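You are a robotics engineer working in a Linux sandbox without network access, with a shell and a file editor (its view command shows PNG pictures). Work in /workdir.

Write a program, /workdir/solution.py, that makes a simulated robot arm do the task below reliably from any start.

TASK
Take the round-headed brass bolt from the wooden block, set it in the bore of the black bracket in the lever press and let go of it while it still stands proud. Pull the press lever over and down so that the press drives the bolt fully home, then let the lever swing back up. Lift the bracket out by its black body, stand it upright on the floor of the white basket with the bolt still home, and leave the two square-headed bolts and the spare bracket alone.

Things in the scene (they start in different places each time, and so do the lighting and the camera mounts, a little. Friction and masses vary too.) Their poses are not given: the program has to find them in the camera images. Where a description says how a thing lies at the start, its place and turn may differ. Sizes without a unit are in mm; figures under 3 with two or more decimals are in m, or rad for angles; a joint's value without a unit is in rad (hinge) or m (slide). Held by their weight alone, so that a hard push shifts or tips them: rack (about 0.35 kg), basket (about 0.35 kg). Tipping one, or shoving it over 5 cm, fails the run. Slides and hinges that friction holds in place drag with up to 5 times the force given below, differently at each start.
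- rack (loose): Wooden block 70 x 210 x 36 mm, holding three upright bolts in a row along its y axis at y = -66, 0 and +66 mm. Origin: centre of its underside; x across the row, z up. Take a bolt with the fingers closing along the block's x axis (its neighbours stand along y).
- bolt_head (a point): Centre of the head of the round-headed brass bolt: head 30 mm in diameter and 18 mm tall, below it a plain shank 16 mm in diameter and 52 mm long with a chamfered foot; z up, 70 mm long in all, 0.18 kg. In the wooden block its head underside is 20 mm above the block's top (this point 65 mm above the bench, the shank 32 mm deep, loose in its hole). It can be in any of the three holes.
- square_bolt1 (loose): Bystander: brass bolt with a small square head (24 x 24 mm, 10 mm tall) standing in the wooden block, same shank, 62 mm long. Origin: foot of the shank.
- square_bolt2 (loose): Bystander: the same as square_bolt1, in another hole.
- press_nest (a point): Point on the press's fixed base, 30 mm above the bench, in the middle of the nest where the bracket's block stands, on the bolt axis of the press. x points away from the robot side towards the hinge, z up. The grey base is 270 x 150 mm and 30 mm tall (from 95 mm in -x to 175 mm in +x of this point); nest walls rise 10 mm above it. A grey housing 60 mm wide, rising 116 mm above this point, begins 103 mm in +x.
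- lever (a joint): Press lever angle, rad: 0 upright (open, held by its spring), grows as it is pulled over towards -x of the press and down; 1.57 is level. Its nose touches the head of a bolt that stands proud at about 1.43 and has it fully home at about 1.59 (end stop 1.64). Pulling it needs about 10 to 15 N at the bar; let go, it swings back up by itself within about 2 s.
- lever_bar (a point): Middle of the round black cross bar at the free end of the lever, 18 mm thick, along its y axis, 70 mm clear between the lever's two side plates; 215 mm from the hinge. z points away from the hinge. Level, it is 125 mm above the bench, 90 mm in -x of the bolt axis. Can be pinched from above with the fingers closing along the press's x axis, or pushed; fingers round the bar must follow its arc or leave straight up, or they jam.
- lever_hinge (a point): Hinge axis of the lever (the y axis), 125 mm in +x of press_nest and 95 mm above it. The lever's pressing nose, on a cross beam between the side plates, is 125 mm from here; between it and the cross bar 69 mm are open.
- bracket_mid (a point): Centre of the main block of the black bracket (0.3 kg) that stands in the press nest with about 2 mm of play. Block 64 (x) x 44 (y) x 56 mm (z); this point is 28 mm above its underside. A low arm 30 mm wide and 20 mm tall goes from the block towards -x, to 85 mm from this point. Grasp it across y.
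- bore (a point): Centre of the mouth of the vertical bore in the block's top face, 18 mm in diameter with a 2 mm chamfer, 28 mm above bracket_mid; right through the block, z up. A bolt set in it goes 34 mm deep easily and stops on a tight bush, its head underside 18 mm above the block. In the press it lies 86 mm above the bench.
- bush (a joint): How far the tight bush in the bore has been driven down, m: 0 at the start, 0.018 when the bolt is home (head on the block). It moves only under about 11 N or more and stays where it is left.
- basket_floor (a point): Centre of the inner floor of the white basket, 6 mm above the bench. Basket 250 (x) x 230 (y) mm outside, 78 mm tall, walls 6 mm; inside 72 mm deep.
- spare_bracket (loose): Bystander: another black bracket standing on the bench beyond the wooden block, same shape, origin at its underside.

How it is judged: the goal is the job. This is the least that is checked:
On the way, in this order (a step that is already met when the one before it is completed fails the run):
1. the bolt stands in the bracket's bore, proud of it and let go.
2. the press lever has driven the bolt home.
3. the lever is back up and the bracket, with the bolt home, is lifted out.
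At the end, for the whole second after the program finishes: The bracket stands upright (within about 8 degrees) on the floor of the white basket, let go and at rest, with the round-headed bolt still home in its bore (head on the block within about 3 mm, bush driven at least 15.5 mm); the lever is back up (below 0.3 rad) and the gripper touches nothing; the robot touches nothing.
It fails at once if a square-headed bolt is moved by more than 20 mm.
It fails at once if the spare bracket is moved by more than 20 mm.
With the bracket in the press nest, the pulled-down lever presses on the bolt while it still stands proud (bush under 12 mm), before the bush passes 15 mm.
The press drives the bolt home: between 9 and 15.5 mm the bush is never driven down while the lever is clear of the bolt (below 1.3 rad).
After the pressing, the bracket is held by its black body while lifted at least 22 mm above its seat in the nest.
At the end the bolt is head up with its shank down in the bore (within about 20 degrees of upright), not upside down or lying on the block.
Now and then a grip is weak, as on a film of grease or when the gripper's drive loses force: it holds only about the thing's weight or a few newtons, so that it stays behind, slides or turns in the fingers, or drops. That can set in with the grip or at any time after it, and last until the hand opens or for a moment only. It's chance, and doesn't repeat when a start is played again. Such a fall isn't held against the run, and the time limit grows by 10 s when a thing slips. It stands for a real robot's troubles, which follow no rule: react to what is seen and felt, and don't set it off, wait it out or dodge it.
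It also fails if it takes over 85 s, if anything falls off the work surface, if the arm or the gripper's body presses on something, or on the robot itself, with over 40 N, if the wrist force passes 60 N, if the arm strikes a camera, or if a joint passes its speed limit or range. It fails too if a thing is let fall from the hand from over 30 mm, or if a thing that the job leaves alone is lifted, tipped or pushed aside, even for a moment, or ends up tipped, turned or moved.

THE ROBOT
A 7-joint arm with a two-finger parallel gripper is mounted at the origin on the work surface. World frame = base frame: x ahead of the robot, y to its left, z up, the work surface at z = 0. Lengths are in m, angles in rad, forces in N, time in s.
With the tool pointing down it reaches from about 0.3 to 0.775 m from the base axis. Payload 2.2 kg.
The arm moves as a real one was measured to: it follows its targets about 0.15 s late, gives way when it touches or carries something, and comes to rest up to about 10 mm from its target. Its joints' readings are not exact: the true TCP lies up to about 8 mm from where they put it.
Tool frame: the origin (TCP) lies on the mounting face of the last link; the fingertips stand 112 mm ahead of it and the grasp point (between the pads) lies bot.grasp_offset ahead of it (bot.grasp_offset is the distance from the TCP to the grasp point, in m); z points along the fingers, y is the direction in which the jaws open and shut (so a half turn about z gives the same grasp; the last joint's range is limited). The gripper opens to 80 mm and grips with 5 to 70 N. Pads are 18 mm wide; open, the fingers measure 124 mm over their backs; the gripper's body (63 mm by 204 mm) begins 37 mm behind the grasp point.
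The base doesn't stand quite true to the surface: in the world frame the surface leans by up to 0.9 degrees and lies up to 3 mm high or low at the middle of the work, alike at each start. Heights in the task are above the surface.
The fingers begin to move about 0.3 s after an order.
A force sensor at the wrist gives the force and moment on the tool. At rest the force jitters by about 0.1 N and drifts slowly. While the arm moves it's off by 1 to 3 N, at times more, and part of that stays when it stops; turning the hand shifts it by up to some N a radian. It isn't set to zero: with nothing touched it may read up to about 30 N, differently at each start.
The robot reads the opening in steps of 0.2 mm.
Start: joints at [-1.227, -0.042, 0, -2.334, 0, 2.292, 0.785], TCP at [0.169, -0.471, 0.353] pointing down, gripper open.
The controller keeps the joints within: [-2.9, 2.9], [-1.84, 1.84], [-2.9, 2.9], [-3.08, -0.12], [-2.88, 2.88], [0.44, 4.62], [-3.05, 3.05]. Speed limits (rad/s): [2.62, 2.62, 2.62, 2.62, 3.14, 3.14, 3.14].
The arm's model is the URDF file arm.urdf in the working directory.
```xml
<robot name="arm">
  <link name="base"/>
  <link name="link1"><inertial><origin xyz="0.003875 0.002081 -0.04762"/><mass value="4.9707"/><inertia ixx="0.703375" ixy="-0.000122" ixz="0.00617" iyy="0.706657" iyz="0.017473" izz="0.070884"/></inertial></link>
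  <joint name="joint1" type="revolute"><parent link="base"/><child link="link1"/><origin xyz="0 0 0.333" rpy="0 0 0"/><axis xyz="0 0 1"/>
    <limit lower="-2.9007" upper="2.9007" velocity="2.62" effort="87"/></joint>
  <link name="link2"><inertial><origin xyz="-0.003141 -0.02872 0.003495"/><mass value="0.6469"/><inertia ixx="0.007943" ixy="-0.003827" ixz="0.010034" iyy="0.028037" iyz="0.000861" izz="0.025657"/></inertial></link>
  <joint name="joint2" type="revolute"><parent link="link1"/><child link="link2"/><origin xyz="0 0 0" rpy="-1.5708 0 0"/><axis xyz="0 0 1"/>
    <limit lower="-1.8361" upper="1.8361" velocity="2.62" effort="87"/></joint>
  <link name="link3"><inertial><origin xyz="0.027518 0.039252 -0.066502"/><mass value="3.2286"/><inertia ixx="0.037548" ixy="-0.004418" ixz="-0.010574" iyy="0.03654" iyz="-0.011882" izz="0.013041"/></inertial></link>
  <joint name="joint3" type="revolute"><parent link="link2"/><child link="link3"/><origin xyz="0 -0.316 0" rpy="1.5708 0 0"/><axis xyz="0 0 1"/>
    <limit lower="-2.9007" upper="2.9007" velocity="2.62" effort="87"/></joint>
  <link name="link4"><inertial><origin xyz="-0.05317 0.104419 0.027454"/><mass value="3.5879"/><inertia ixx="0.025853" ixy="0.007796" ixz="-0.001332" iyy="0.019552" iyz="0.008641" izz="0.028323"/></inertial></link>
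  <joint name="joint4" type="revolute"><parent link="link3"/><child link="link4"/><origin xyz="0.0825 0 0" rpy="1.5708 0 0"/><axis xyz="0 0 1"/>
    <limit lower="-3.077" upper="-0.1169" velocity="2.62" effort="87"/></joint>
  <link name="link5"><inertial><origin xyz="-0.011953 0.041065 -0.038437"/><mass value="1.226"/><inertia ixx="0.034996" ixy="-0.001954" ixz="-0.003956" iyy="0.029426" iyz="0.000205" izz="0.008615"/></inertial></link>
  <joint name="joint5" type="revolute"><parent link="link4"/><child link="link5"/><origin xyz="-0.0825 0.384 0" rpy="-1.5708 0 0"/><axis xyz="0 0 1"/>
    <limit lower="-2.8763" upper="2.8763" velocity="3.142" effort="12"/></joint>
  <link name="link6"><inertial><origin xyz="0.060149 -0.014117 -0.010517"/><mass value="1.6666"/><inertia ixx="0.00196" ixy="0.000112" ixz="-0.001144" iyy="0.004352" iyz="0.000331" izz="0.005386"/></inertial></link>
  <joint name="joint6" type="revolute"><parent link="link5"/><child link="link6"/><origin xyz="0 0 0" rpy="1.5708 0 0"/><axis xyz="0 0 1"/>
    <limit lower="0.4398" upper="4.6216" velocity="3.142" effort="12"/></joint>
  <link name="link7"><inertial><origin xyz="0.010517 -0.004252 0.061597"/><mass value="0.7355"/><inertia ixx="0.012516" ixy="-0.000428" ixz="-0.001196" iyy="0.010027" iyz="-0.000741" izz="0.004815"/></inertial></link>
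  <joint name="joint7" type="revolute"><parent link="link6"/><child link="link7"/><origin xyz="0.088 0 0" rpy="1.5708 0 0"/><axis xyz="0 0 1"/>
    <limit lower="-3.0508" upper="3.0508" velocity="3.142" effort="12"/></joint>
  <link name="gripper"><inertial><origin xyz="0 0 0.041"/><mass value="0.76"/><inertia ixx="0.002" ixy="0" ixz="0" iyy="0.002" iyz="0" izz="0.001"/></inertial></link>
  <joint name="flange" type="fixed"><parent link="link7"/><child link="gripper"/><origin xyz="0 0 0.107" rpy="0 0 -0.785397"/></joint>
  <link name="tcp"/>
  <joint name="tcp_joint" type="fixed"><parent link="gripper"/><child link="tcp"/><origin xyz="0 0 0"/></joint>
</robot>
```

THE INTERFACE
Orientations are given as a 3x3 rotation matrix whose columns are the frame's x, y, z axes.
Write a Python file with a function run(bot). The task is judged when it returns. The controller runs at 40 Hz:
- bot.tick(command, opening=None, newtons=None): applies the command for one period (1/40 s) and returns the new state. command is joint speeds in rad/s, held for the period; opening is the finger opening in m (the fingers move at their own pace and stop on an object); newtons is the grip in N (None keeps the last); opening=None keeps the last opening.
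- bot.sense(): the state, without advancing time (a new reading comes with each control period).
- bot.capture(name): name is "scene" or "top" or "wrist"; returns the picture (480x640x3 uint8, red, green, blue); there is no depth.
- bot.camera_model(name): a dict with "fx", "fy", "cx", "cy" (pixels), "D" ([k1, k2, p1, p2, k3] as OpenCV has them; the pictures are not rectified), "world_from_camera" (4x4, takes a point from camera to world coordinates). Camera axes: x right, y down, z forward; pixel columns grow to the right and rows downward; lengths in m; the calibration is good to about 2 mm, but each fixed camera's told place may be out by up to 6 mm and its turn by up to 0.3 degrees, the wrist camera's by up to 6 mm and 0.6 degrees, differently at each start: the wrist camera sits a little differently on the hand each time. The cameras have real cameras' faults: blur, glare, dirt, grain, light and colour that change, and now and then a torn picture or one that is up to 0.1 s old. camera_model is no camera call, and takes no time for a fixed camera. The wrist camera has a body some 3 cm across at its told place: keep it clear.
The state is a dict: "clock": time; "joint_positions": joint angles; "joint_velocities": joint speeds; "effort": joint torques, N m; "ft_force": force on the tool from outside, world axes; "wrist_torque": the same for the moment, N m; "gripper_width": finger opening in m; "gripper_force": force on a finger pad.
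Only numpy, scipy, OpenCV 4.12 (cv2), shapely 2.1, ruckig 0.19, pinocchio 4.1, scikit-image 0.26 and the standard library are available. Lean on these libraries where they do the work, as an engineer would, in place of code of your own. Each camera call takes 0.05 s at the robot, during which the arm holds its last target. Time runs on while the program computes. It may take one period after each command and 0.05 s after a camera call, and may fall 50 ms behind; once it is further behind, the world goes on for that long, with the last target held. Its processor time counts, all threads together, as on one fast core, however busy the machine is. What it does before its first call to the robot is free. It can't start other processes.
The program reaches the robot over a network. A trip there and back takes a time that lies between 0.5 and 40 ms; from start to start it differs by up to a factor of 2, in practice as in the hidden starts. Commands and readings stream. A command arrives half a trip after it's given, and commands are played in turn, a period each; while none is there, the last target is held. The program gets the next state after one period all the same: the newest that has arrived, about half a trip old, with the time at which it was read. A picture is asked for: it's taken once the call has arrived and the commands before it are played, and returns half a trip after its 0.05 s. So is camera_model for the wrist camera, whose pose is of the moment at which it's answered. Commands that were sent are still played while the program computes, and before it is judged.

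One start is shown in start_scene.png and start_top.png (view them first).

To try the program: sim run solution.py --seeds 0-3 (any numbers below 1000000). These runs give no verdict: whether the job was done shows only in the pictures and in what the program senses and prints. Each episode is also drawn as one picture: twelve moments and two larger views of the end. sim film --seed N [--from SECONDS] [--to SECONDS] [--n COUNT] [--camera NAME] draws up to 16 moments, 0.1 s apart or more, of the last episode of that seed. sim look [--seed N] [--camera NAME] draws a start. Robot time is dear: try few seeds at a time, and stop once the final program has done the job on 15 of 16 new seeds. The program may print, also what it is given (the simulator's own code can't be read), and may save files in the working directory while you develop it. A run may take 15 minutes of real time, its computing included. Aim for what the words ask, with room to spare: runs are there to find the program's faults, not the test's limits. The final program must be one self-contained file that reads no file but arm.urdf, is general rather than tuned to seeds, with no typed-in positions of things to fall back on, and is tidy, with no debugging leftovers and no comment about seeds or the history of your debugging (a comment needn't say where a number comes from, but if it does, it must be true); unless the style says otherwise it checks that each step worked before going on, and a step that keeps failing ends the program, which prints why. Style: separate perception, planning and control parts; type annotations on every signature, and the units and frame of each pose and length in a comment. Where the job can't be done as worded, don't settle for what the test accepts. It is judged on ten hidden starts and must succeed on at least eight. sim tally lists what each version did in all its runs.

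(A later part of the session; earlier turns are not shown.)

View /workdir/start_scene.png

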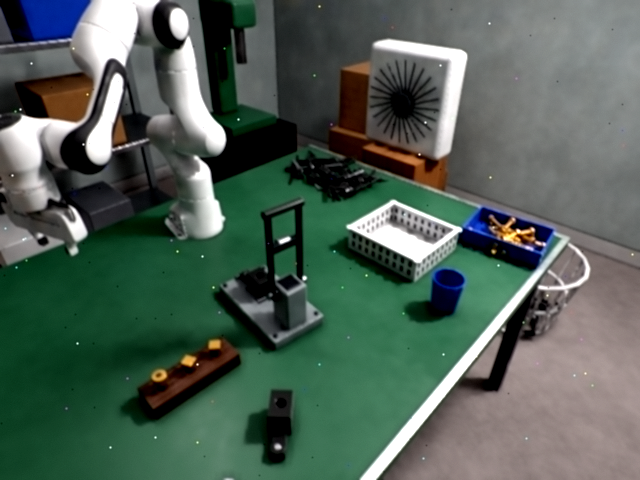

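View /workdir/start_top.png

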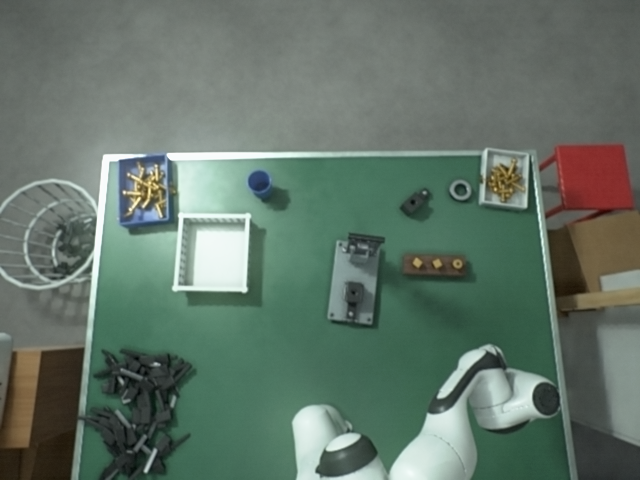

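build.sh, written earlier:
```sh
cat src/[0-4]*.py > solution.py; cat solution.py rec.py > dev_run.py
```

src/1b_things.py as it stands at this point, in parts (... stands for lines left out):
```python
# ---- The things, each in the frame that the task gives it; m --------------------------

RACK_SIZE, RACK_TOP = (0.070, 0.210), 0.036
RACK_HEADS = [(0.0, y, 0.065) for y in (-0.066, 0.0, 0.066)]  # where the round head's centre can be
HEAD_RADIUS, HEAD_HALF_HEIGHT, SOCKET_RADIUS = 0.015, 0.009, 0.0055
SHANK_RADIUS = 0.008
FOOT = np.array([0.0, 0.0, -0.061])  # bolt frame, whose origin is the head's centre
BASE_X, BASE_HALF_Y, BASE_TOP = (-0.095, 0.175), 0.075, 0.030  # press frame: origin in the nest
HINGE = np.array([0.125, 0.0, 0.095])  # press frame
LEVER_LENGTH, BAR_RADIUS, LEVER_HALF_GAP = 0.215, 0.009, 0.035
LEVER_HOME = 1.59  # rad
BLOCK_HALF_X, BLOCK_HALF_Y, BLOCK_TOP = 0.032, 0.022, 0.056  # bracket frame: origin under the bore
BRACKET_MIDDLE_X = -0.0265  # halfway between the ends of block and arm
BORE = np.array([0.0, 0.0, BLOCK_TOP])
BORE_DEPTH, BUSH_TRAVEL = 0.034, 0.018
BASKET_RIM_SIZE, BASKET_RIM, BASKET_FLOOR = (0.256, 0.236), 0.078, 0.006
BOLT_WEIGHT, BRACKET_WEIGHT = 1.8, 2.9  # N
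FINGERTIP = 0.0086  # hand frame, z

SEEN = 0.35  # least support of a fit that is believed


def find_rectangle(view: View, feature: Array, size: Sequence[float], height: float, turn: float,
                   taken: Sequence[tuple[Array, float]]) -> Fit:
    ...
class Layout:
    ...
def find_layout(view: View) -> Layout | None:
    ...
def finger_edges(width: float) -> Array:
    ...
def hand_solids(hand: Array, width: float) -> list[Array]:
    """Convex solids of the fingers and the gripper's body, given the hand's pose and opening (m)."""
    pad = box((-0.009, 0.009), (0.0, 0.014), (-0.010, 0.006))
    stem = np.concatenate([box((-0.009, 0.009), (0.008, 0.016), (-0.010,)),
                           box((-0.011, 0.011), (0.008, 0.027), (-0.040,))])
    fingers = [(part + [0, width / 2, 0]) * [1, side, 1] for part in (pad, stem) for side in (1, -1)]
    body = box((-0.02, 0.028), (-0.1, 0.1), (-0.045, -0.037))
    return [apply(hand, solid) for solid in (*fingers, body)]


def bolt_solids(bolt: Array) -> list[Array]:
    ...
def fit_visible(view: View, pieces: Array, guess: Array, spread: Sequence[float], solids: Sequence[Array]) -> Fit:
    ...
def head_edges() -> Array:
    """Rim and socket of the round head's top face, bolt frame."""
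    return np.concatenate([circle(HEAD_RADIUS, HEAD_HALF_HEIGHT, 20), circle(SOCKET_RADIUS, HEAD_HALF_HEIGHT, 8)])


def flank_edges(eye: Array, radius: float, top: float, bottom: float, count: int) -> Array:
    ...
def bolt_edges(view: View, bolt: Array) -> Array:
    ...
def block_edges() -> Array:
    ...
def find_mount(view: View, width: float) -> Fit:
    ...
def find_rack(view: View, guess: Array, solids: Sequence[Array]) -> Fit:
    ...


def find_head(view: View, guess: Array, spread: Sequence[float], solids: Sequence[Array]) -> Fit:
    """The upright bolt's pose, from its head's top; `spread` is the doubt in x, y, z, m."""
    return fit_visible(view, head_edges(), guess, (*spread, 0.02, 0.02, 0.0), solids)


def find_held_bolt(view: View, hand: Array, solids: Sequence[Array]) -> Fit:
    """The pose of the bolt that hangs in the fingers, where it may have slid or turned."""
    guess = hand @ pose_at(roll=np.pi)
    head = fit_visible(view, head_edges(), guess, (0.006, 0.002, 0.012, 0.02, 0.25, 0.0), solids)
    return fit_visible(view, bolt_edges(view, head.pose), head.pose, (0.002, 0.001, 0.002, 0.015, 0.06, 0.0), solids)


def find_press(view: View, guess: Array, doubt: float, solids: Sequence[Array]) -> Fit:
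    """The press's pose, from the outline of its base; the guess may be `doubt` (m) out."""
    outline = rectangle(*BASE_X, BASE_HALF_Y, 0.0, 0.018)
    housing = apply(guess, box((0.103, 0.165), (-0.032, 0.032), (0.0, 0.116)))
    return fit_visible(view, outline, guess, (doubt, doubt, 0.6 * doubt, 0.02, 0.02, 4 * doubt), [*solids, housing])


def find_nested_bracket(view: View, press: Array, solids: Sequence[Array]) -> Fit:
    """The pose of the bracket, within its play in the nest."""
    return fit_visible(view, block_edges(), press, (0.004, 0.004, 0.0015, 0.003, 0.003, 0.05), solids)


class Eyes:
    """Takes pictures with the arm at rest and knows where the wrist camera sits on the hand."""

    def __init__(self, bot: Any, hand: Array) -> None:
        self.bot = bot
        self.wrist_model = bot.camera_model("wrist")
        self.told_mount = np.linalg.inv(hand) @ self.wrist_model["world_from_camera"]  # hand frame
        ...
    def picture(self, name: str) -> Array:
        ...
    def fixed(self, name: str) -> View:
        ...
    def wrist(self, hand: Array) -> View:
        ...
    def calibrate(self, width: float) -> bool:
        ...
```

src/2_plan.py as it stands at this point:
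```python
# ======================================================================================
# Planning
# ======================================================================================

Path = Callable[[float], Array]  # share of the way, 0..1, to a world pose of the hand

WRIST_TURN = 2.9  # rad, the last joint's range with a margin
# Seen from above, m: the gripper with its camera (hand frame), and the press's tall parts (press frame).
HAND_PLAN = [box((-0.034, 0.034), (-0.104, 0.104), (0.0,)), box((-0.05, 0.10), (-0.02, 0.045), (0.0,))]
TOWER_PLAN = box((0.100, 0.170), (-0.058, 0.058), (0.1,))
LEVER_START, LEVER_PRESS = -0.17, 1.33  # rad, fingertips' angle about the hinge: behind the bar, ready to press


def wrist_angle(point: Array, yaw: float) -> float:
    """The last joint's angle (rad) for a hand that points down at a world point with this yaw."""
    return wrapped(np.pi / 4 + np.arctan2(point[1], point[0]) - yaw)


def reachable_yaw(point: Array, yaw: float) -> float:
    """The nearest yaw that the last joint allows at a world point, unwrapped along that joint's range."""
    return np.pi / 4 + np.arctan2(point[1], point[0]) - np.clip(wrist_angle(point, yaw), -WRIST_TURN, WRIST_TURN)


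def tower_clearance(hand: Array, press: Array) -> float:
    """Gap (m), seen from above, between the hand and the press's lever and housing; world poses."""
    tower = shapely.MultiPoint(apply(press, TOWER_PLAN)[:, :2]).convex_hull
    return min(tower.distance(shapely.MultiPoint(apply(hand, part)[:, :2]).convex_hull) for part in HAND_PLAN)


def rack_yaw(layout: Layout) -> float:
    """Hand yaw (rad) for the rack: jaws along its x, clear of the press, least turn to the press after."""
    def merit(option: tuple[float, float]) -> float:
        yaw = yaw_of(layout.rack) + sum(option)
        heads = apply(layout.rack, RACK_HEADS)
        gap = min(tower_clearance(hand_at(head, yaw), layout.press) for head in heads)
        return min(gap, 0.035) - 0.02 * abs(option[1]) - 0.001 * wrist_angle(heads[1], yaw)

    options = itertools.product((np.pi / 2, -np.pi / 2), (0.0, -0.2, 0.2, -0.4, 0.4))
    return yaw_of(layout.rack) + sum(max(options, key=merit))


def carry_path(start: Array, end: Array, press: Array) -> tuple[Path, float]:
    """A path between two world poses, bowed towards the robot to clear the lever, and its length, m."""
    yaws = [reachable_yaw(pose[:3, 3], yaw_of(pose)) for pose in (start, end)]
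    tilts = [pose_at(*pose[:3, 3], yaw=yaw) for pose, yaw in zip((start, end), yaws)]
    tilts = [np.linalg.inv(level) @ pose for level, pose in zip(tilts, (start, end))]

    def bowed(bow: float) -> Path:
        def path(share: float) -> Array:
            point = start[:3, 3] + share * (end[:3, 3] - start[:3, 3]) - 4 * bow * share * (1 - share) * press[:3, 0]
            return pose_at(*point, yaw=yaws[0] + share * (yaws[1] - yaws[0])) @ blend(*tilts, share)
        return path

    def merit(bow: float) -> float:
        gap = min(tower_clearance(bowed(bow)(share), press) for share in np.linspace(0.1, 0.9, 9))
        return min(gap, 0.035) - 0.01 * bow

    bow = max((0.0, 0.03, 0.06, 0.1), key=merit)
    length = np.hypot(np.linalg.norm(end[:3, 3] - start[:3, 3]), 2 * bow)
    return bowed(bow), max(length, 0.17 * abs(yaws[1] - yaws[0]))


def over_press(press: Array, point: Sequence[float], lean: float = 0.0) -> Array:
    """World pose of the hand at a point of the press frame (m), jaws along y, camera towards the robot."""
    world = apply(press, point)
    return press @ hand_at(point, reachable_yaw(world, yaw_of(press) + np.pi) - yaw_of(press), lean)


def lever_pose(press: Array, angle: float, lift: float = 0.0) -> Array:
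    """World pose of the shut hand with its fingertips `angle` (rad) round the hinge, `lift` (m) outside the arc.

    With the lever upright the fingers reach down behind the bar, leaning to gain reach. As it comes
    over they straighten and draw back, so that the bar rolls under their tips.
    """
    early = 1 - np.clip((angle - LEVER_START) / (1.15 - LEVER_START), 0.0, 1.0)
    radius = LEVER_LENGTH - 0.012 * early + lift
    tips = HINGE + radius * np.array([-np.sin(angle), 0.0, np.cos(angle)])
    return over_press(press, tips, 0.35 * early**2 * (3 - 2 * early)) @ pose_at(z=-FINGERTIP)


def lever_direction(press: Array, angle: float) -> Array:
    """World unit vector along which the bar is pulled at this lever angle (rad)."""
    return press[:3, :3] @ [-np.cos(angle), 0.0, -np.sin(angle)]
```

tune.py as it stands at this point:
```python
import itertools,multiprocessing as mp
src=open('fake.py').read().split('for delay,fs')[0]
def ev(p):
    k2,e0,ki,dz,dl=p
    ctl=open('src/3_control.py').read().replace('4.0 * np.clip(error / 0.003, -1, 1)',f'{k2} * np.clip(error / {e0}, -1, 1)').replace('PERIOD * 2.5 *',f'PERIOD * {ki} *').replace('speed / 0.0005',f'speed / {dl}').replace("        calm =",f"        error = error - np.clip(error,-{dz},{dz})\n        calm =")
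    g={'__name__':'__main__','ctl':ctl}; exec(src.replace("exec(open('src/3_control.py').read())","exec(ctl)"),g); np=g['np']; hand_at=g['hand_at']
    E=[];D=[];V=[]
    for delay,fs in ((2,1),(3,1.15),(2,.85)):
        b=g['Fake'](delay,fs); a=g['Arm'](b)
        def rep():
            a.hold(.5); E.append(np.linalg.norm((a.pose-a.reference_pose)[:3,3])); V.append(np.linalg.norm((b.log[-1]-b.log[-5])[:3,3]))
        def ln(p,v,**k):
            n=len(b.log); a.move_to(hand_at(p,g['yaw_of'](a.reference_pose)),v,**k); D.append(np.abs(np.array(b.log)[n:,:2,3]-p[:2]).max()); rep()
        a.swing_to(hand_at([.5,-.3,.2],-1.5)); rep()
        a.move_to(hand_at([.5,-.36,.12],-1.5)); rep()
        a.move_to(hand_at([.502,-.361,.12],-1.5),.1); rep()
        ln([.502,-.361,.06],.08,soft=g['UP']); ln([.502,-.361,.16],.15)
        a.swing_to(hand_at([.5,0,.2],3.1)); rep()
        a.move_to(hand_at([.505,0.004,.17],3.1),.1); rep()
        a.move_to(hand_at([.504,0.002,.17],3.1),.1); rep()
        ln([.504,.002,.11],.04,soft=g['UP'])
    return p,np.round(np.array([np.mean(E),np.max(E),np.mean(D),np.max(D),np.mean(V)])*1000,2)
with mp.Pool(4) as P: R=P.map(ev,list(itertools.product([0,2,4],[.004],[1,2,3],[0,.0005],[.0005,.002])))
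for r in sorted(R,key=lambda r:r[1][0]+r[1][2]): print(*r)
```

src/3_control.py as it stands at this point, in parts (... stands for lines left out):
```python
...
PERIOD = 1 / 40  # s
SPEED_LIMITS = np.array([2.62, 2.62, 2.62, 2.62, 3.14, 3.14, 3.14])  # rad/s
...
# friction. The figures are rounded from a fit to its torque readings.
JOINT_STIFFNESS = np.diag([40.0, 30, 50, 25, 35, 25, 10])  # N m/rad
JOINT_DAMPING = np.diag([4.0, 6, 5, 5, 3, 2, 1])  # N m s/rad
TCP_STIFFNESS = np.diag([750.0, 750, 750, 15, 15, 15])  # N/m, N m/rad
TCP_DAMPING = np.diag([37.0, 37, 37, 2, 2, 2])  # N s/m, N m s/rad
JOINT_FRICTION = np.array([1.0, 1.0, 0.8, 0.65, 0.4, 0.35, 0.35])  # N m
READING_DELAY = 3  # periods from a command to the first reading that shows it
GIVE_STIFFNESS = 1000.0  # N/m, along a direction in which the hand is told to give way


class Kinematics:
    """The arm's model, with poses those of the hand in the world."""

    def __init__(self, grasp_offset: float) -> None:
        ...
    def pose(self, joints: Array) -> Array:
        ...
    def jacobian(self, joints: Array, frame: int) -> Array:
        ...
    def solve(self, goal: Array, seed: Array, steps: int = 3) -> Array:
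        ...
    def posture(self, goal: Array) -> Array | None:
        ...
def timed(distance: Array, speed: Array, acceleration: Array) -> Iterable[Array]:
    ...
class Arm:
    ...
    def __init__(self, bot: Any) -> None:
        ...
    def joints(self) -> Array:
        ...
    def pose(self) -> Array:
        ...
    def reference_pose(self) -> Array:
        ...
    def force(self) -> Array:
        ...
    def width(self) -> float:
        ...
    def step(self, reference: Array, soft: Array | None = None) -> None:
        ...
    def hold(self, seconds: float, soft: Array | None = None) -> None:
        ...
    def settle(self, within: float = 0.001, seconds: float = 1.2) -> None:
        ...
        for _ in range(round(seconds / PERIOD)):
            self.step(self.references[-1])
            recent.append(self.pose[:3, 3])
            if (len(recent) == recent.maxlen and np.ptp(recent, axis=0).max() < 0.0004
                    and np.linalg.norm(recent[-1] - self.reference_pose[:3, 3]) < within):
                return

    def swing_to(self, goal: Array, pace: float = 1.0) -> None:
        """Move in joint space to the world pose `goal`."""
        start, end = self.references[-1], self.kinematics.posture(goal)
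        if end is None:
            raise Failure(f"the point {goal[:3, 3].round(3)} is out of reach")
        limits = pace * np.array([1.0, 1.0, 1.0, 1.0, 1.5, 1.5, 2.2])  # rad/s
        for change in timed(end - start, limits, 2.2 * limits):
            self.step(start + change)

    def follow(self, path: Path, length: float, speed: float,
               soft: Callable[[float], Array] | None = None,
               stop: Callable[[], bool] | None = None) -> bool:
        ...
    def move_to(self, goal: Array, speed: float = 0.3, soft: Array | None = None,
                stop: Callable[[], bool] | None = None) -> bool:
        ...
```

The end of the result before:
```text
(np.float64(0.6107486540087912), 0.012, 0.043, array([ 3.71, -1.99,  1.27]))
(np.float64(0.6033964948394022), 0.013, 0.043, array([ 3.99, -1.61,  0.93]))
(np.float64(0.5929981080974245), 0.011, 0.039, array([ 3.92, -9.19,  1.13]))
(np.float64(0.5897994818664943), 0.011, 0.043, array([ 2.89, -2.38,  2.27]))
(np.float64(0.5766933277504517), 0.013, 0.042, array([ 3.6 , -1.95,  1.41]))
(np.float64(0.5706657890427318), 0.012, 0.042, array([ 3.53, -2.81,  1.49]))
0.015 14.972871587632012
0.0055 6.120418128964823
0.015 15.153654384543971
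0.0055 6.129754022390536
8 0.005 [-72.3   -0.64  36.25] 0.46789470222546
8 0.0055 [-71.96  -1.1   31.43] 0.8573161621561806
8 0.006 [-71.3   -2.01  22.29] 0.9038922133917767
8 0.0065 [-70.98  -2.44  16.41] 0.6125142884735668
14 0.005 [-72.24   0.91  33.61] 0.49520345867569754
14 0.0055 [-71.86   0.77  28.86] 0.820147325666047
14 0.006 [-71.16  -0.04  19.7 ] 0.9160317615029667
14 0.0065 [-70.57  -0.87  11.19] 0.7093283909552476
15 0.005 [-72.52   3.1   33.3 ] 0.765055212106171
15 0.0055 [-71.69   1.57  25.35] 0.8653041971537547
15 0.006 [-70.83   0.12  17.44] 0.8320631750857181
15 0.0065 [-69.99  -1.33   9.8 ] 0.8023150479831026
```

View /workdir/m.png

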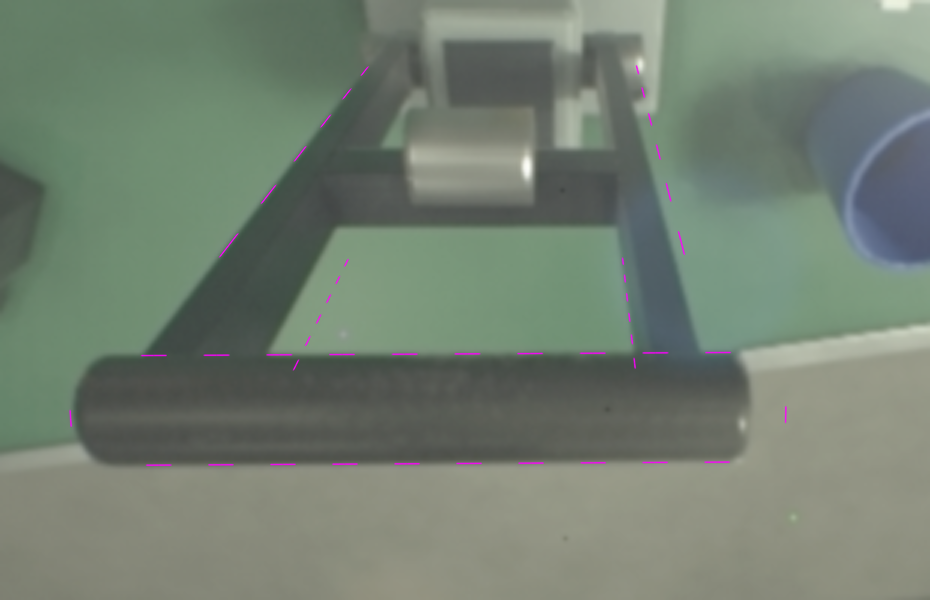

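```bash
cd /workdir; sed -i '/^R=\[\]/,$d' t.py; cat >> t.py <<'E'
v=V(9)[0]; U=lambda *p:(np.array(p)+.5)/3-.5+[130,100]
def dist(u,a,b):
    a,b=v.project(np.array([a,b])); t=(b-a)/np.linalg.norm(b-a); return t[0]*(u-a)[1]-t[1]*(u-a)[0]
def res(x):
    T=nudged(bar,x[:6]); hx,yo,L=x[6:]; r=[]; A=lambda *p:apply(T,p)
    for pts,X,Y in (([(146,354),(300,152)],-hx,-yo),([(268,354),(334,228)],hx,-.035),([(636,352),(617,226)],hx,.035),([(700,352),(660,195)],-hx,yo)):
        r+=[dist(U(*p),A(X,Y,0),A(X,Y,-.2)) for p in pts]
    E=apply(T,lever_edges(v,T,hx,yo,L))[:20].reshape(2,-1,3); E=sorted(E,key=lambda e:v.project(e)[0,1])
    r+=[dist(U(*p),E[0][0],E[0][-1]) for p in ((200,355),(700,352))]+[dist(U(*p),E[1][0],E[1][-1]) for p in ((200,464),(700,461))]
    for s,u in ((-1,75),(1,750)):
        c=v.project(apply(T@pose_at(0,s*L,0,0,0,np.pi/2),circle(.009,0)))[...,0]; r.append((c.min() if s<0 else c.max())-U(u,0)[0])
    return np.r_[r,x[3:6]/.02]
s=least_squares(res,np.r_[np.zeros(6),.01,.042,.052],x_scale=.001); print(s.x*1000,s.fun)
E
python t.py
```

```text
[  0.81  -2.78   4.66 -15.8   12.85  -2.15   7.23  43.18  48.91] [-0.33 -0.09  0.14 -0.4   0.94  0.01 -0.12 -0.28  1.07  0.8  -0.81 -0.76  0.01  0.01 -0.79  0.64 -0.11]
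```

```bash
cd /workdir; python - <<'E'
s=open('src/1b_things.py').read()
s=s.replace("0.015, 0.009, 0.0055","0.015, 0.009, 0.006")
s=s.replace("LEVER_LENGTH, BAR_RADIUS, LEVER_HALF_GAP = 0.215, 0.009, 0.035\n","LEVER_LENGTH, BAR_RADIUS, BAR_HALF_LENGTH = 0.215, 0.009, 0.050\n")
s=s.replace('''    """Convex solids of the fingers and the gripper's body, given the hand's pose and opening (m)."""''','''    """Convex solids of the gripper's body, then its fingers, given the hand's pose and opening (m)."""''')
s=s.replace('''    body = box((-0.02, 0.028), (-0.1, 0.1), (-0.045, -0.037))
    return [apply(hand, solid) for solid in (*fingers, body)]''','''    body = box((-0.01, 0.026), (-0.1, 0.1), (-0.049,))
    return [apply(hand, solid) for solid in (body, *fingers)]''')
a=s.index("def find_held_bolt"); b=s.index("def find_press")
s=s[:a]+'''def find_held_bolt(view: View, guess: Array, solids: Sequence[Array]) -> Fit:
    """The pose of the bolt that hangs in the fingers, where it may have slid or turned about their y."""
    sunk = guess @ pose_at(z=-0.006)
    head = fit_visible(view, head_edges(), sunk, (0.007, 0.001, 0.012, 0.01, 0.25, 0.0), solids[:1])
    return fit_visible(view, bolt_edges(view, head.pose), head.pose, (0.002, 0.001, 0.002, 0.015, 0.06, 0.0), solids[:1])


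'''+s[b:]
a=s.index("class Eyes")
s=s[:a]+'''def bracket_edges() -> Array:
    """Upward edges of the bracket with the bolt home: block, arm, the pin in the arm and the bolt's head."""
    arm = [line((-0.080, y, 0.020), (-0.036, y, 0.020), 5) for y in (-0.015, 0.015)]
    pin_top = circle(0.006, 0.0205, 10) + [-0.0712, 0.0, 0.0]  # as measured in wrist pictures
    block = block_edges()
    return np.concatenate([block[block[:, SAMPLES // 2, 0] < -0.004], *arm, pin_top, head_edges() + HEAD_HOME])


def find_held_bracket(view: View, guess: Array, solids: Sequence[Array]) -> Fit:
    """The pose of the bracket between the fingers, where it may have slid or turned about their y."""
    pivot = pose_at(z=BRACKET_GRIP)
    pieces = bracket_edges() - pivot[:3, 3]
    fit = fit_visible(view, pieces, guess @ pivot @ pose_at(z=-0.005), (0.006, 0.001, 0.012, 0.01, 0.3, 0.01), solids[:1])
    fit = fit_visible(view, pieces, fit.pose, (0.002, 0.001, 0.002, 0.01, 0.03, 0.01), solids[:1])
    return replace(fit, pose=fit.pose @ np.linalg.inv(pivot))


def find_standing_bracket(view: View, guess: Array, doubt: float, solids: Sequence[Array]) -> Fit:
    """The pose of the upright bracket with the bolt home; the guess may be `doubt` (m) out."""
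    return fit_visible(view, bracket_edges(), guess, (doubt, doubt, 0.01, 0.05, 0.05, 10 * doubt), solids)


def find_upright_bar(view: View, press: Array, solids: Sequence[Array]) -> Fit:
    """The pose of the lever's bar if the lever is up, from the bar and the side plates below it."""
    guess = press @ pose_at(*(HINGE + LEVER_LENGTH * UP))
    along = pose_at(roll=np.pi / 2)
    eye = apply(np.linalg.inv(guess @ along), view.camera[:3, 3])
    bar = apply(along, flank_edges(eye, BAR_RADIUS, 0.045, -0.045, 8))
    # One plate's outer and inner edge and the bar's end, as measured in wrist pictures.
    side = np.concatenate([line((-0.008, 0.043, -0.025), (-0.008, 0.043, -0.16), 6),
                           line((0.008, 0.035, -0.035), (0.008, 0.035, -0.075), 3),
                           line((-0.007, BAR_HALF_LENGTH, 0.0045), (-0.004, BAR_HALF_LENGTH, 0.008), 1)])
    return fit_visible(view, np.concatenate([bar, side, side * [1, -1, 1]]), guess,
                       (0.012, 0.012, 0.008, 0.015, 0.015, 0.02), solids)


'''+s[a:]
s=s.replace("BORE_DEPTH, BUSH_TRAVEL = 0.034, 0.018\n","""BORE_DEPTH, BUSH_TRAVEL = 0.034, 0.018
HEAD_HOME = BORE + HEAD_HALF_HEIGHT * UP  # the head's centre with the bolt home
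BRACKET_GRIP = 0.045  # height of the grasp point on the block: the gripper's body stays above the bolt
""")
open('src/1b_things.py','w').write(s)

s=open('src/2_plan.py').read()
a=s.index("def lever_pose"); b=s.index("def lever_direction")
s=s[:a]+'''def lever_pose(press: Array, angle: float, lift: float = 0.0) -> Array:
    """World pose of the hand with its fingertips `angle` (rad) round the hinge, `lift` (m) outside the bar's arc.

    On that arc the shut fingers catch the upright bar with the edge of their tips, leaning to gain
    reach. As the lever comes over they straighten, and the bar rolls under the tips without jamming.
    """
    early = 1 - np.clip((angle - LEVER_HOOK) / (1.1 - LEVER_HOOK), 0.0, 1.0)
    tips = HINGE + (LEVER_LENGTH + lift) * np.array([-np.sin(angle), 0.0, np.cos(angle)])
    return over_press(press, tips, 0.35 * early**2 * (3 - 2 * early)) @ pose_at(z=-FINGERTIP)


'''+s[b:]
s=s.replace("LEVER_START, LEVER_PRESS = -0.17, 1.33  # rad, fingertips' angle about the hinge: behind the bar, ready to press",
"# Fingertips' angle about the hinge, rad: behind the upright bar, over it, and ready to press.\nLEVER_HOOK, LEVER_VIEW, LEVER_PRESS = -0.15, 0.1, 1.33\nLEVER_VIEW_LIFT = 0.05  # m, outside the bar's arc")
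s=s.replace("def over_press(",'''def corner_path(start: Array, corner: Array, end: Array) -> tuple[Path, float]:
    """A smooth path between two world poses that rounds the point `corner`, and its length, m."""
    def path(share: float) -> Array:
        pose = blend(start, end, share)
        pose[:3, 3] = (1 - share) ** 2 * start[:3, 3] + 2 * share * (1 - share) * corner + share**2 * end[:3, 3]
        return pose

    return path, float(np.linalg.norm(corner - start[:3, 3]) + np.linalg.norm(end[:3, 3] - corner))


def hand_for(held: Array, frame: Array, yaw: float, point: Array, goal: Array) -> Array:
    """World pose of the hand that stands a held thing upright in the world pose `frame`.

    `held` is the thing's pose in the hand frame; its own `point` comes to the world point `goal`.
    The hand faces `yaw` (rad, world) and leans by as much as the thing has turned in the fingers.
    """
    turned = float(np.arctan2(-held[0, 2], -held[2, 2]))
    lean = turned * np.clip(abs(turned) / 0.025 - 1, 0.0, 1.0)  # a degree or so is the picture's noise
    hand = frame @ hand_at((0.0, 0.0, 0.0), reachable_yaw(goal, yaw) - yaw_of(frame), lean)
    return shifted(hand, goal - apply(hand @ held, point))


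def over_press(''')
open('src/2_plan.py','w').write(s)

s=open('src/3_control.py').read()
s=s.replace('''    def swing_to(''','''    def relax(self) -> None:
        """Take the present position as the reference, so that the hand stops pressing on anything."""
        self.move_to(shifted(self.reference_pose, -self.give), 0.15, ANY_WAY)

    def set_fingers(self, opening: float, grip: float = 20.0) -> None:
        """Move the fingers to `opening` (m), or onto a thing with `grip` (N), and wait until they stop."""
        self.opening, self.grip = opening, grip
        self.hold(0.4, ANY_WAY)
        recent = deque([self.width], 4)
        for _ in range(round(1.2 / PERIOD)):
            self.hold(PERIOD, ANY_WAY)
            recent.append(self.width)
            if len(recent) == recent.maxlen and np.ptp(recent) < 0.0005:
                return

    def swing_to(''')
s=s.replace("GIVE_STIFFNESS = 1000.0","ANY_WAY = np.eye(3)  # give way in all directions\nGIVE_STIFFNESS = 1000.0")
open('src/3_control.py','w').write(s)
E
cat > src/4_job.py <<'E'
# ======================================================================================
# The job
# ======================================================================================

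TRIES = 4  # for each step
OPEN = 0.08  # m
BOLT_IN_HAND = pose_at(roll=np.pi)  # hand frame, as grasped
BRACKET_IN_HAND = np.linalg.inv(hand_at((0.0, 0.0, BRACKET_GRIP), np.pi))
NEST_VIEW = (0.0, 0.0, 0.125)  # m, press frame: where the hand looks at the bracket from
PRESS_FORCE = 48.0  # N, the most that the lever is pushed with


class Setback(Exception):
    """A step didn't work this time and can be tried again."""


class Job:
    """The steps of the task. All poses are in the world unless a name says otherwise."""

    def __init__(self, bot: Any) -> None:
        self.arm = Arm(bot)
        self.eyes = Eyes(bot, self.arm.pose)
        self.layout = self.repeat("find the rack, the press and the basket", self.survey)
        self.bracket = self.layout.press
        self.press_doubt = 0.025  # m

    def run(self) -> None:
        """Do the whole job."""
        self.repeat("set the bolt in the bore", self.set_bolt)
        self.repeat("press the bolt home", self.press_bolt)
        self.repeat("stand the bracket in the basket", self.move_bracket)

    def report(self, text: str) -> None:
        """Print a line with the robot's time."""
        print(f"{self.arm.state['clock']:5.1f} s  {text}")

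    def repeat(self, name: str, step: Callable[[], Any]) -> Any:
        """Try a step until it works, and give up if it keeps failing."""
        reason = ""
        for _ in range(TRIES):
            try:
                result = step()
            except Setback as setback:
                reason = str(setback)
                self.report(f"setback: {reason}")
            else:
                self.report(f"done: {name}")
                return result
        raise Failure(f"could not {name}: {reason}")

    # ---- Looking ----------------------------------------------------------------------

    def survey(self) -> Layout:
        """Find the fixed things roughly."""
        layout = find_layout(self.eyes.fixed("top"))
        if layout is None:
            raise Setback("the top camera doesn't show them")
        return layout

    def see(self, name: str, find: Callable[[View, list[Array]], Fit]) -> Array:
        """The pose that `find` gets from a wrist view and the hand's solids; a poor picture is retaken."""
        self.arm.settle(0.004)
        for _ in range(3):
            hand = self.arm.pose
            fit = find(self.eyes.wrist(hand), hand_solids(hand, self.arm.width))
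            note(self, name, fit, hand)
            if fit.support > SEEN:
                return fit.pose
            self.arm.hold(0.1)
        raise Setback(f"the wrist camera doesn't show {name}")

    def see_press(self, bolt: Array | None = None) -> None:
        """Update the poses of the press and of the bracket in it; `bolt` is in the way of the view."""
        def find(view: View, solids: list[Array]) -> Fit:
            solids = solids + ([] if bolt is None else bolt_solids(bolt))
            press = find_press(view, self.layout.press, self.press_doubt, solids)
            note(self, "press", press, np.eye(4))
            if press.support <= SEEN:
                return press
            self.layout.press, self.press_doubt = press.pose, 0.008
            return find_nested_bracket(view, press.pose, solids)

        self.bracket = self.see("the bracket in the press", find)

    def see_bolt_height(self) -> float:
        """Look into the nest from NEST_VIEW; how far (m) the bolt's head stands above the block."""
        home = self.bracket @ pose_at(*HEAD_HOME)
        self.see_press(home @ pose_at(z=BUSH_TRAVEL / 2))
        home = self.bracket @ pose_at(*HEAD_HOME)
        head = self.see("the bolt in the bore", lambda view, solids: find_head(
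            view, home @ pose_at(z=BUSH_TRAVEL / 2), (0.002, 0.002, 0.016), solids))
        offset = apply(np.linalg.inv(home), head[:3, 3])
        self.report(f"DBG head {offset * 1000}")
        return float(offset[2])

    # ---- The bolt ---------------------------------------------------------------------

    def set_bolt(self) -> None:
        """Take the bolt from the rack and leave it standing proud in the bore."""
        yaw = rack_yaw(self.layout)
        self.pick_bolt(self.find_bolt_in_rack(yaw), yaw)
        self.insert_bolt()

    def find_bolt_in_rack(self, yaw: float) -> Array:
        """Look down on the rack, the hand facing `yaw` (rad); the round-headed bolt's pose."""
        arm, layout = self.arm, self.layout
        arm.opening = OPEN
        arm.swing_to(hand_at(layout.rack[:3, 3] + 0.17 * UP, yaw))
        arm.settle(0.004)
        if not any(self.eyes.calibrate(arm.width) for _ in range(3)):
            raise Setback("the wrist camera doesn't show the fingers")
        layout.rack = self.see("the rack", lambda view, solids: find_rack(view, layout.rack, solids))
        return self.see("the round head in the rack", lambda view, solids: max(
            (find_head(view, layout.rack @ pose_at(*place), (0.003, 0.003, 0.002), solids) for place in RACK_HEADS),
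            key=lambda fit: fit.support))

    def pick_bolt(self, bolt: Array, yaw: float) -> None:
        """Grip the upright bolt by its head and draw it out of its hole."""
        arm, rack = self.arm, self.layout.rack
        up = rack[:3, 2]
        arm.opening = 0.055
        arm.move_to(hand_for(BOLT_IN_HAND, rack, yaw, np.zeros(3), bolt[:3, 3] + 0.032 * up))
        bolt = self.see("the round head", lambda view, solids: find_head(view, bolt, (0.005, 0.005, 0.003), solids))
        grasp = hand_for(BOLT_IN_HAND, rack, yaw, np.zeros(3), bolt[:3, 3] - 0.001 * up)
        arm.move_to(grasp, 0.08)
        arm.settle(0.0015, 0.6)
        arm.set_fingers(0.0, 50.0)
        arm.load = BOLT_WEIGHT
        arm.move_to(shifted(grasp, 0.036 * up), 0.1, ANY_WAY, self.bolt_lost)
        arm.move_to(shifted(grasp, 0.115 * up), 0.3, stop=self.bolt_lost)
        self.check_bolt()

    def bolt_lost(self) -> bool:
        """Whether the fingers have shut further than the bolt's head lets them."""
        return self.arm.width < 2 * HEAD_RADIUS - 0.005

    def check_bolt(self) -> None:
        """Raise a setback if the bolt is no longer in the hand."""
        if self.bolt_lost():
            self.arm.load = 0.0
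            raise Setback("the bolt slipped out of the fingers")

    def see_held_bolt(self) -> Array:
        """The bolt's pose in the hand frame."""
        self.check_bolt()
        bolt = self.see("the bolt in the fingers", lambda view, solids: find_held_bolt(
            view, self.arm.pose @ BOLT_IN_HAND, solids))
        return np.linalg.inv(self.arm.pose) @ bolt

    def insert_bolt(self) -> None:
        """Carry the held bolt to the bore, feel it in and let go of it."""
        arm, layout = self.arm, self.layout

        def foot_at(height: float) -> Array:
            return hand_for(held, layout.press, yaw_of(layout.press) + np.pi, FOOT,
                            apply(self.bracket, BORE + height * UP))

        held = BOLT_IN_HAND
        arm.follow(*carry_path(arm.reference_pose, foot_at(0.035), layout.press), 0.35, stop=self.bolt_lost)
        for _ in range(4):
            held = self.see_held_bolt()
            self.see_press(arm.pose @ held)
            miss = (foot_at(0.012) - arm.reference_pose)[:3, 3]
            self.report(f"DBG miss {miss * 1000}")
            arm.move_to(foot_at(0.012), 0.12)
            if np.linalg.norm(miss) < 0.003:
                break
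        arm.settle(0.001, 0.6)
        self.check_bolt()

        start, end, free = arm.reference_pose, foot_at(-BORE_DEPTH), arm.force
        arm.follow(lambda share: blend(start, end, share), 0.012 + BORE_DEPTH, 0.035,
                   lambda share: UP if share < 0.25 else ANY_WAY, lambda: (arm.force - free)[2] > 6.0)
        arm.hold(0.1, ANY_WAY)
        short = (arm.pose - end)[2, 3]
        self.report(f"DBG short {short * 1000:.1f} {arm.force - free}")
        if short > 0.008 and not self.bolt_lost():
            arm.move_to(foot_at(0.02), 0.08, ANY_WAY)
            raise Setback("the bolt didn't go into the bore")
        arm.load = 0.0
        arm.set_fingers(0.05)
        arm.opening = OPEN
        arm.move_to(over_press(layout.press, NEST_VIEW), 0.2)
        if abs(self.see_bolt_height() - BUSH_TRAVEL) > 0.006:
            raise Setback("the bolt doesn't stand on the bush")

    # ---- The lever --------------------------------------------------------------------

    def press_bolt(self) -> None:
        """Pull the lever over and down, let it up again and see that the bolt is home."""
        arm, press = self.arm, self.layout.press
        view_pose = lever_pose(press, LEVER_VIEW, LEVER_VIEW_LIFT)
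        corner = apply(press, (0.0, 0.0, 0.37))
        arm.opening, arm.grip = 0.0, 30.0
        arm.follow(*corner_path(arm.reference_pose, corner, view_pose), 0.45)
        try:
            self.pull_lever(self.see_bar())
            self.repeat("let the lever back up", self.see_bar)
        finally:
            arm.opening = OPEN
            arm.follow(*corner_path(arm.reference_pose, corner, over_press(press, NEST_VIEW)), 0.45)
        height = self.see_bolt_height()
        if height > 0.002:
            raise Setback(f"the bolt still stands {1000 * height:.0f} mm proud")

    def see_bar(self) -> Array:
        """How far (m, world) the upright lever's bar is from where the press's pose puts it."""
        press = self.layout.press
        bar = self.see("the lever upright", lambda view, solids: find_upright_bar(view, press, solids))
        offset = bar[:3, 3] - apply(press, HINGE + LEVER_LENGTH * UP)
        self.report(f"DBG bar {press[:3, :3].T @ offset * 1000}")
        return offset

    def pull_lever(self, bar_offset: Array) -> None:
        """From above the upright bar: take the lever down until it stops, and come back above its arc."""
        arm, press = self.arm, self.layout.press

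        def on_arc(angle: float, lift: float = 0.0) -> Array:
            return shifted(lever_pose(press, angle, lift), bar_offset * max(0.0, 1 - angle / LEVER_PRESS))

        def pulled(share: float) -> float:
            return LEVER_HOOK + share * (LEVER_PRESS - LEVER_HOOK)

        def strained(limit: float) -> bool:
            levlog(self, press, free)
            return bool(np.linalg.norm(arm.force - free) > limit)

        free = arm.force
        jammed = arm.follow(*corner_path(arm.reference_pose, on_arc(LEVER_HOOK, LEVER_VIEW_LIFT)[:3, 3],
                                         on_arc(LEVER_HOOK, -0.001)), 0.25, stop=lambda: strained(15.0))
        jammed = jammed or arm.follow(
            lambda share: on_arc(pulled(share), -0.001 * (1 - share)), LEVER_LENGTH * (LEVER_PRESS - LEVER_HOOK), 0.15,
            lambda share: lever_direction(press, pulled(share)), lambda: strained(25.0))
        if not jammed:
            arm.hold(0.3, lever_direction(press, LEVER_PRESS))
            self.push_bar(free)
            arm.move_to(on_arc(LEVER_PRESS), 0.15, UP)

        tips = apply(np.linalg.inv(press) @ arm.reference_pose, (0.0, 0.0, FINGERTIP)) - HINGE
        angle = float(np.arctan2(-tips[0], tips[2]))
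        arm.follow(lambda share: on_arc(angle + share * (LEVER_VIEW - angle), share * LEVER_VIEW_LIFT),
                   LEVER_LENGTH * abs(angle - LEVER_VIEW) + LEVER_VIEW_LIFT, 0.25, lambda share: ANY_WAY, lambda: strained(999))
        if jammed:
            raise Setback("the lever jammed")

    def push_bar(self, free: Array) -> None:
        """Push the bar down until it stops where the bolt is home. `free` is the force reading (N) untouched."""
        arm, press = self.arm, self.layout.press
        bar = HINGE + LEVER_LENGTH * np.array([-np.sin(LEVER_HOME), 0.0, np.cos(LEVER_HOME)])
        home = over_press(press, bar + (BAR_RADIUS + FINGERTIP) * UP)
        recent: deque[tuple[float, float]] = deque(maxlen=16)

        def stopped() -> bool:
            levlog(self, press, free)
            height, force = (arm.pose - home)[2, 3], float(np.linalg.norm(arm.force - free))
            recent.append((height, force))
            stalled = recent[0][0] - height < 0.001 and force - recent[0][1] > 8.0
            return force > PRESS_FORCE or (stalled and height < 0.008)

        arm.move_to(shifted(home, -0.06 * press[:3, 2]), 0.04, UP, stopped)
        self.report(f"DBG pressed {np.array(recent[-1]) * [1000, 1]}")

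    # ---- The bracket ------------------------------------------------------------------

    def bracket_lost(self) -> bool:
        """Whether the fingers have shut further than the block lets them."""
        return self.arm.width < 2 * BLOCK_HALF_Y - 0.004

    def see_held_bracket(self) -> Array:
        """The bracket's pose in the hand frame."""
        if self.bracket_lost():
            raise Failure("the bracket slipped out of the fingers")
        bracket = self.see("the bracket in the fingers", lambda view, solids: find_held_bracket(
            view, self.arm.pose @ BRACKET_IN_HAND, solids))
        return np.linalg.inv(self.arm.pose) @ bracket

    def move_bracket(self) -> None:
        """Lift the bracket out of the nest by its block and stand it in the basket."""
        arm, layout = self.arm, self.layout
        grasp = self.bracket @ np.linalg.inv(BRACKET_IN_HAND)
        up = self.bracket[:3, 2]
        arm.opening = 0.066
        arm.move_to(grasp, 0.15)
        arm.settle(0.0015, 0.6)
        arm.set_fingers(0.034, 70.0)
        self.report(f"DBG grip {arm.width} {arm.state['gripper_force']}")
        arm.load = BOLT_WEIGHT + BRACKET_WEIGHT
        arm.move_to(shifted(grasp, 0.014 * up), 0.08, ANY_WAY)
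        held = self.see_held_bracket()
        if np.linalg.norm((held - BRACKET_IN_HAND)[:3, 3]) > 0.005:
            arm.load = 0.0
            arm.move_to(grasp, 0.05, ANY_WAY)
            arm.set_fingers(0.066)
            arm.move_to(over_press(layout.press, NEST_VIEW), 0.2)
            self.see_bolt_height()
            raise Setback("the bracket slid in the fingers")
        arm.move_to(shifted(grasp, 0.08 * up), 0.3, stop=self.bracket_lost)

        def standing_at(height: float) -> Array:
            return hand_for(held, layout.basket, yaw_of(layout.basket) + np.pi, np.array([BRACKET_MIDDLE_X, 0.0, 0.0]),
                            layout.basket[:3, 3] + height * UP)

        arm.follow(*carry_path(arm.reference_pose, standing_at(0.11), layout.press), 0.35, stop=self.bracket_lost)
        arm.move_to(standing_at(0.04), 0.25, stop=self.bracket_lost)
        held = self.see_held_bracket()
        arm.move_to(standing_at(0.02), 0.15)
        arm.hold(0.15)
        free = arm.force
        if not arm.move_to(standing_at(-0.025), 0.03, UP, lambda: (arm.force - free)[2] > 5.5 or self.bracket_lost()):
            raise Failure("the basket's floor isn't where it should be")
        placed = arm.pose @ held
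        self.report(f"DBG placed {placed[:3, 3] * 1000}")
        arm.load = 0.0
        arm.relax()
        arm.set_fingers(0.07)
        arm.move_to(shifted(arm.reference_pose, 0.09 * UP), 0.2)
        self.see("the bracket upright in the basket", lambda view, solids: find_standing_bracket(view, placed, 0.01, solids))


def run(bot: Any) -> None:
    """Do the job on the robot `bot`; if a step keeps failing, stop and say why."""
    cv2.setNumThreads(1)
    try:
        Job(bot).run()
    except Failure as failure:
        print(f"Stopped: {failure}")
E
cat >> rec.py <<'E'
np.set_printoptions(precision=1,suppress=True,linewidth=170)
def note(job,name,fit,hand):
    T=np.linalg.inv(hand)@fit.pose if 'fingers' in name else fit.pose
    NOTES.append((job.arm.state['clock'],name,fit.pose,fit.support,len(job.arm.bot.pics)-1,job.eyes.mount))
    if fit.support<.45 or 'fingers' in name or 'basket' in name: job.report(f"   {name} {T[:3,3]*1000} {np.degrees(pin.rpy.matrixToRpy(T[:3,:3]))} {fit.support:.2f}")
LEV=False
def levlog(job,press,free):
    arm=job.arm
    if LEV and len(arm.bot.ticks)%5==0:
        t=apply(np.linalg.inv(press)@arm.pose,[0,0,FINGERTIP])-HINGE
        job.report(f"  lev {np.arctan2(-t[0],t[2]):.3f} {np.hypot(t[0],t[2])*1000:.1f} {t*1000} {press[:3,:3].T@(arm.force-free)}")
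E
sh build.sh; sed -i 's/^LEV=False/LEV=True/' dev_run.py; sim run dev_run.py --seeds 3
```

```text
seed 3: ran (43.6 s, 0.6 s of it while the program computed)
  peaks (forces smoothed over 0.04 s; joint_speed as a share of its limit): {'wrist_N': 35.6, 'joint_speed': 0.61}
  printed:
      0.0 s  done: find the rack, the press and the basket
      8.7 s     the bolt in the fingers [ 1.  -0.8 -3. ] [179.5  -0.1   0. ] 0.52
      8.9 s  DBG miss [  8.    4.2 -23.5]
      9.7 s     the bolt in the fingers [ 1.1 -0.7 -3.2] [179.3  -0.3   0. ] 0.53
      9.9 s  DBG miss [-1.2 -1.1  1.2]
     12.4 s  DBG short 2.1 [0.4 0.2 0.2]
     14.1 s  DBG head [ 2.2  1.9 15.8]
     14.1 s  done: set the bolt in the bore
     15.7 s  DBG bar [-1.   2.5  5.4]
     15.8 s    lev 0.102 266.2 [-27.1  -0.1 264.8] [ 0.  -0.1 -0. ]
     16.0 s    lev 0.087 265.9 [-23.1   0.1 264.9] [-1.1 -0.3 -0.2]
     16.1 s    lev 0.023 264.4 [ -6.    0.9 264.3] [-1.8 -0.1 -0.3]
     16.2 s    lev -0.066 257.0 [ 16.9   1.8 256.5] [ 0.7 -0.2  0.9]
     16.4 s    lev -0.127 241.4 [ 30.6   2.5 239.5] [ 1.1 -0.2  0.6]
     16.5 s    lev -0.151 224.8 [ 33.7   2.6 222.3] [ 0.1 -0.1 -0.9]
     16.6 s    lev -0.152 218.6 [ 33.    2.5 216.1] [-0.3 -0.1 -1.1]
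     16.7 s    lev -0.152 218.7 [ 33.2   2.5 216.1] [-0.1 -0.   0.1]
     16.9 s    lev -0.144 218.5 [ 31.3   2.4 216.2] [ 0.8  0.  -0.5]
     17.0 s    lev -0.088 217.8 [ 19.1   2.9 217. ] [ 2.1  0.5 -0.1]
     17.1 s    lev -0.009 217.2 [  2.    3.3 217.2] [ 3.3  0.6 -0.6]
     17.2 s    lev 0.073 216.3 [-15.8   3.7 215.7] [ 3.5  1.1 -0.8]
     17.4 s    lev 0.161 215.3 [-34.6   4.  212.5] [ 3.4  0.9 -1.2]
     17.5 s    lev 0.250 214.5 [-53.1   4.  207.9] [ 3.2  1.8 -1.5]
     17.6 s    lev 0.337 214.3 [-70.8   3.3 202.3] [ 3.1  2.3 -0.9]
     17.7 s    lev 0.425 213.8 [-88.1   2.9 194.8] [ 4.5  2.3 -1.3]
     17.9 s    lev 0.513 212.9 [-104.4    3.   185.6] [ 4.1  3.5 -1.8]
     18.0 s    lev 0.598 212.7 [-119.8    2.4  175.8] [ 3.8  2.4 -1.4]
     18.1 s    lev 0.684 213.4 [-134.8    1.2  165.4] [ 3.3  1.7 -0.2]
     18.2 s    lev 0.771 214.3 [-149.3    0.   153.7] [3.4 0.6 0.8]
     18.4 s    lev 0.861 215.7 [-163.7   -0.8  140.5] [3.  1.5 1.5]
     18.5 s    lev 0.951 217.5 [-177.1   -1.5  126.3] [1.4 0.8 1.7]
     18.6 s    lev 1.034 218.0 [-187.4   -1.6  111.4] [2.5 0.9 1.8]
     18.7 s    lev 1.118 218.3 [-196.3   -1.6   95.5] [1.8 1.  1.6]
     18.9 s    lev 1.204 218.1 [-203.5   -1.5   78.2] [1.7 0.6 2. ]
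     19.0 s    lev 1.278 217.6 [-208.4   -1.4   62.8] [1.3 0.9 1.5]
     19.1 s    lev 1.303 217.5 [-209.7   -1.4   57.5] [0.3 0.6 0.8]
     19.5 s    lev 1.304 217.2 [-209.5   -1.2   57.2] [-1.8 -0.4  2.4]
     19.6 s    lev 1.306 217.2 [-209.6   -1.2   56.9] [-2.  -0.5  2.6]
     19.7 s    lev 1.314 217.2 [-210.1   -1.2   55.1] [-1.5  0.   2.9]
     19.9 s    lev 1.334 217.1 [-211.    -1.2   51. ] [-1.6 -0.5  2.7]
     20.0 s    lev 1.357 217.0 [-212.    -1.2   46. ] [-2.6 -0.2  2.9]
     20.1 s    lev 1.379 216.7 [-212.7   -1.2   41.4] [-4.3 -0.5  5.7]
     20.2 s    lev 1.387 216.7 [-213.1   -1.2   39.5] [-5.6 -0.8  8.7]
     20.4 s    lev 1.402 216.7 [-213.6   -1.1   36.4] [-5.2 -0.6  9. ]
     20.5 s    lev 1.424 216.6 [-214.3   -1.1   31.6] [-5.1 -1.1  9. ]
     20.6 s    lev 1.450 216.5 [-214.9   -1.1   26.1] [-5.2 -1.2  9.2]
     20.7 s    lev 1.476 216.4 [-215.4   -1.2   20.5] [-6.  -1.3  8.9]
     20.9 s    lev 1.501 216.3 [-215.8   -1.1   15.2] [-5.9 -1.5  8.6]
     21.0 s    lev 1.518 216.2 [-215.9   -1.1   11.3] [-9.2 -1.8 17.1]
     21.1 s    lev 1.519 216.3 [-216.    -1.1   11.3] [-11.9  -2.2  23.7]
     21.2 s    lev 1.520 216.4 [-216.1   -1.1   11.1] [-11.9  -2.4  28.1]
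     21.3 s  DBG pressed [ 6.  33.2]
     22.2 s    lev 1.288 208.4 [-200.2    2.2   58.1] [3.  0.2 1.2]
     22.4 s    lev 1.294 211.4 [-203.4    1.9   57.8] [1.8 0.4 0.9]
     22.5 s    lev 1.255 214.3 [-203.7    1.9   66.5] [ 0.1 -0.  -0.7]
     22.6 s    lev 1.143 217.9 [-198.2    2.4   90.5] [ 0.1 -0.4 -0.3]
     22.7 s    lev 1.009 224.7 [-190.2    3.   119.7] [ 0.1 -0.2  0.8]
     22.9 s    lev 0.887 232.2 [-179.9    3.5  146.8] [-0.  -0.2  0.1]
     23.0 s    lev 0.766 239.0 [-165.7    4.1  172.2] [-0.3  0.1  0.7]
     23.1 s    lev 0.645 246.1 [-148.     4.1  196.7] [-0.1  0.5 -0.1]
     23.2 s    lev 0.530 254.0 [-128.4    3.9  219.1] [ 0.1 -0.2  0.5]
     23.4 s    lev 0.419 261.3 [-106.3    3.8  238.7] [ 0.3 -0.3  0.3]
     23.5 s    lev 0.302 267.4 [-79.6   3.9 255.3] [0.3 0.1 0.3]
     23.6 s    lev 0.190 272.3 [-51.5   4.  267.3] [0.6 0.1 0.5]
     23.7 s    lev 0.116 274.3 [-31.8   4.1 272.5] [1.2 0.  0.6]
     24.6 s  DBG bar [-0.5  2.5  5.2]
     24.6 s  done: let the lever back up
     26.4 s  DBG head [ 1.4 -0.2 -0.5]
     26.4 s  done: press the bolt home
     28.2 s  DBG grip 0.043680000000000004 69.7011610865593
     29.4 s     the bracket in the fingers [ 4.8 -1.6 49.2] [179.6  -3.8 179.8] 0.27
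     29.6 s     the bracket in the fingers [ 4.7 -1.8 49.5] [179.6  -3.9 180. ] 0.32
     29.7 s     the bracket in the fingers [ 4.6 -1.5 49. ] [179.4  -3.5 179.6] 0.28
     29.9 s  setback: the wrist camera doesn't show the bracket in the fingers
     31.6 s  DBG grip 0.043680000000000004 69.62780538849984
     32.9 s     the bracket in the fingers [10.1  0.5 45. ] [-179.9  -11.3  179.5] 0.40
     35.4 s  DBG head [ 2.1 -2.3  1.4]
     35.4 s  setback: the bracket slid in the fingers
     37.1 s  DBG grip 0.043680000000000004 69.66513839259278
     38.3 s     the bracket in the fingers [13.  -0.6 52. ] [ 179.8  -13.7 -179.9] 0.29
     38.5 s     the bracket in the fingers [13.  -0.8 51.9] [ 179.8  -13.6 -179.7] 0.27
     38.6 s     the bracket in the fingers [12.7 -0.7 51.7] [ 179.7  -13.  -179.8] 0.26
     38.8 s  setback: the wrist camera doesn't show the bracket in the fingers
     40.5 s  DBG grip 0.043680000000000004 69.6410954834565
     41.8 s     the bracket in the fingers [10.4 -0.8 46.5] [179.5  -5.1 179.8] 0.31
     42.0 s     the bracket in the fingers [11.6 -1.  48.3] [ 180.    -7.6 -179.7] 0.25
     42.1 s     the bracket in the fingers [11.3 -0.9 48.3] [179.8  -6.6 180. ] 0.27
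     42.3 s  setback: the wrist camera doesn't show the bracket in the fingers
    Stopped: could not stand the bracket in the basket: the wrist camera doesn't show the bracket in the fingers
    LOG d/log_785282.pkl
seed 3 drawn, picture: /workdir/pics/film_5_3.png
1 run
```

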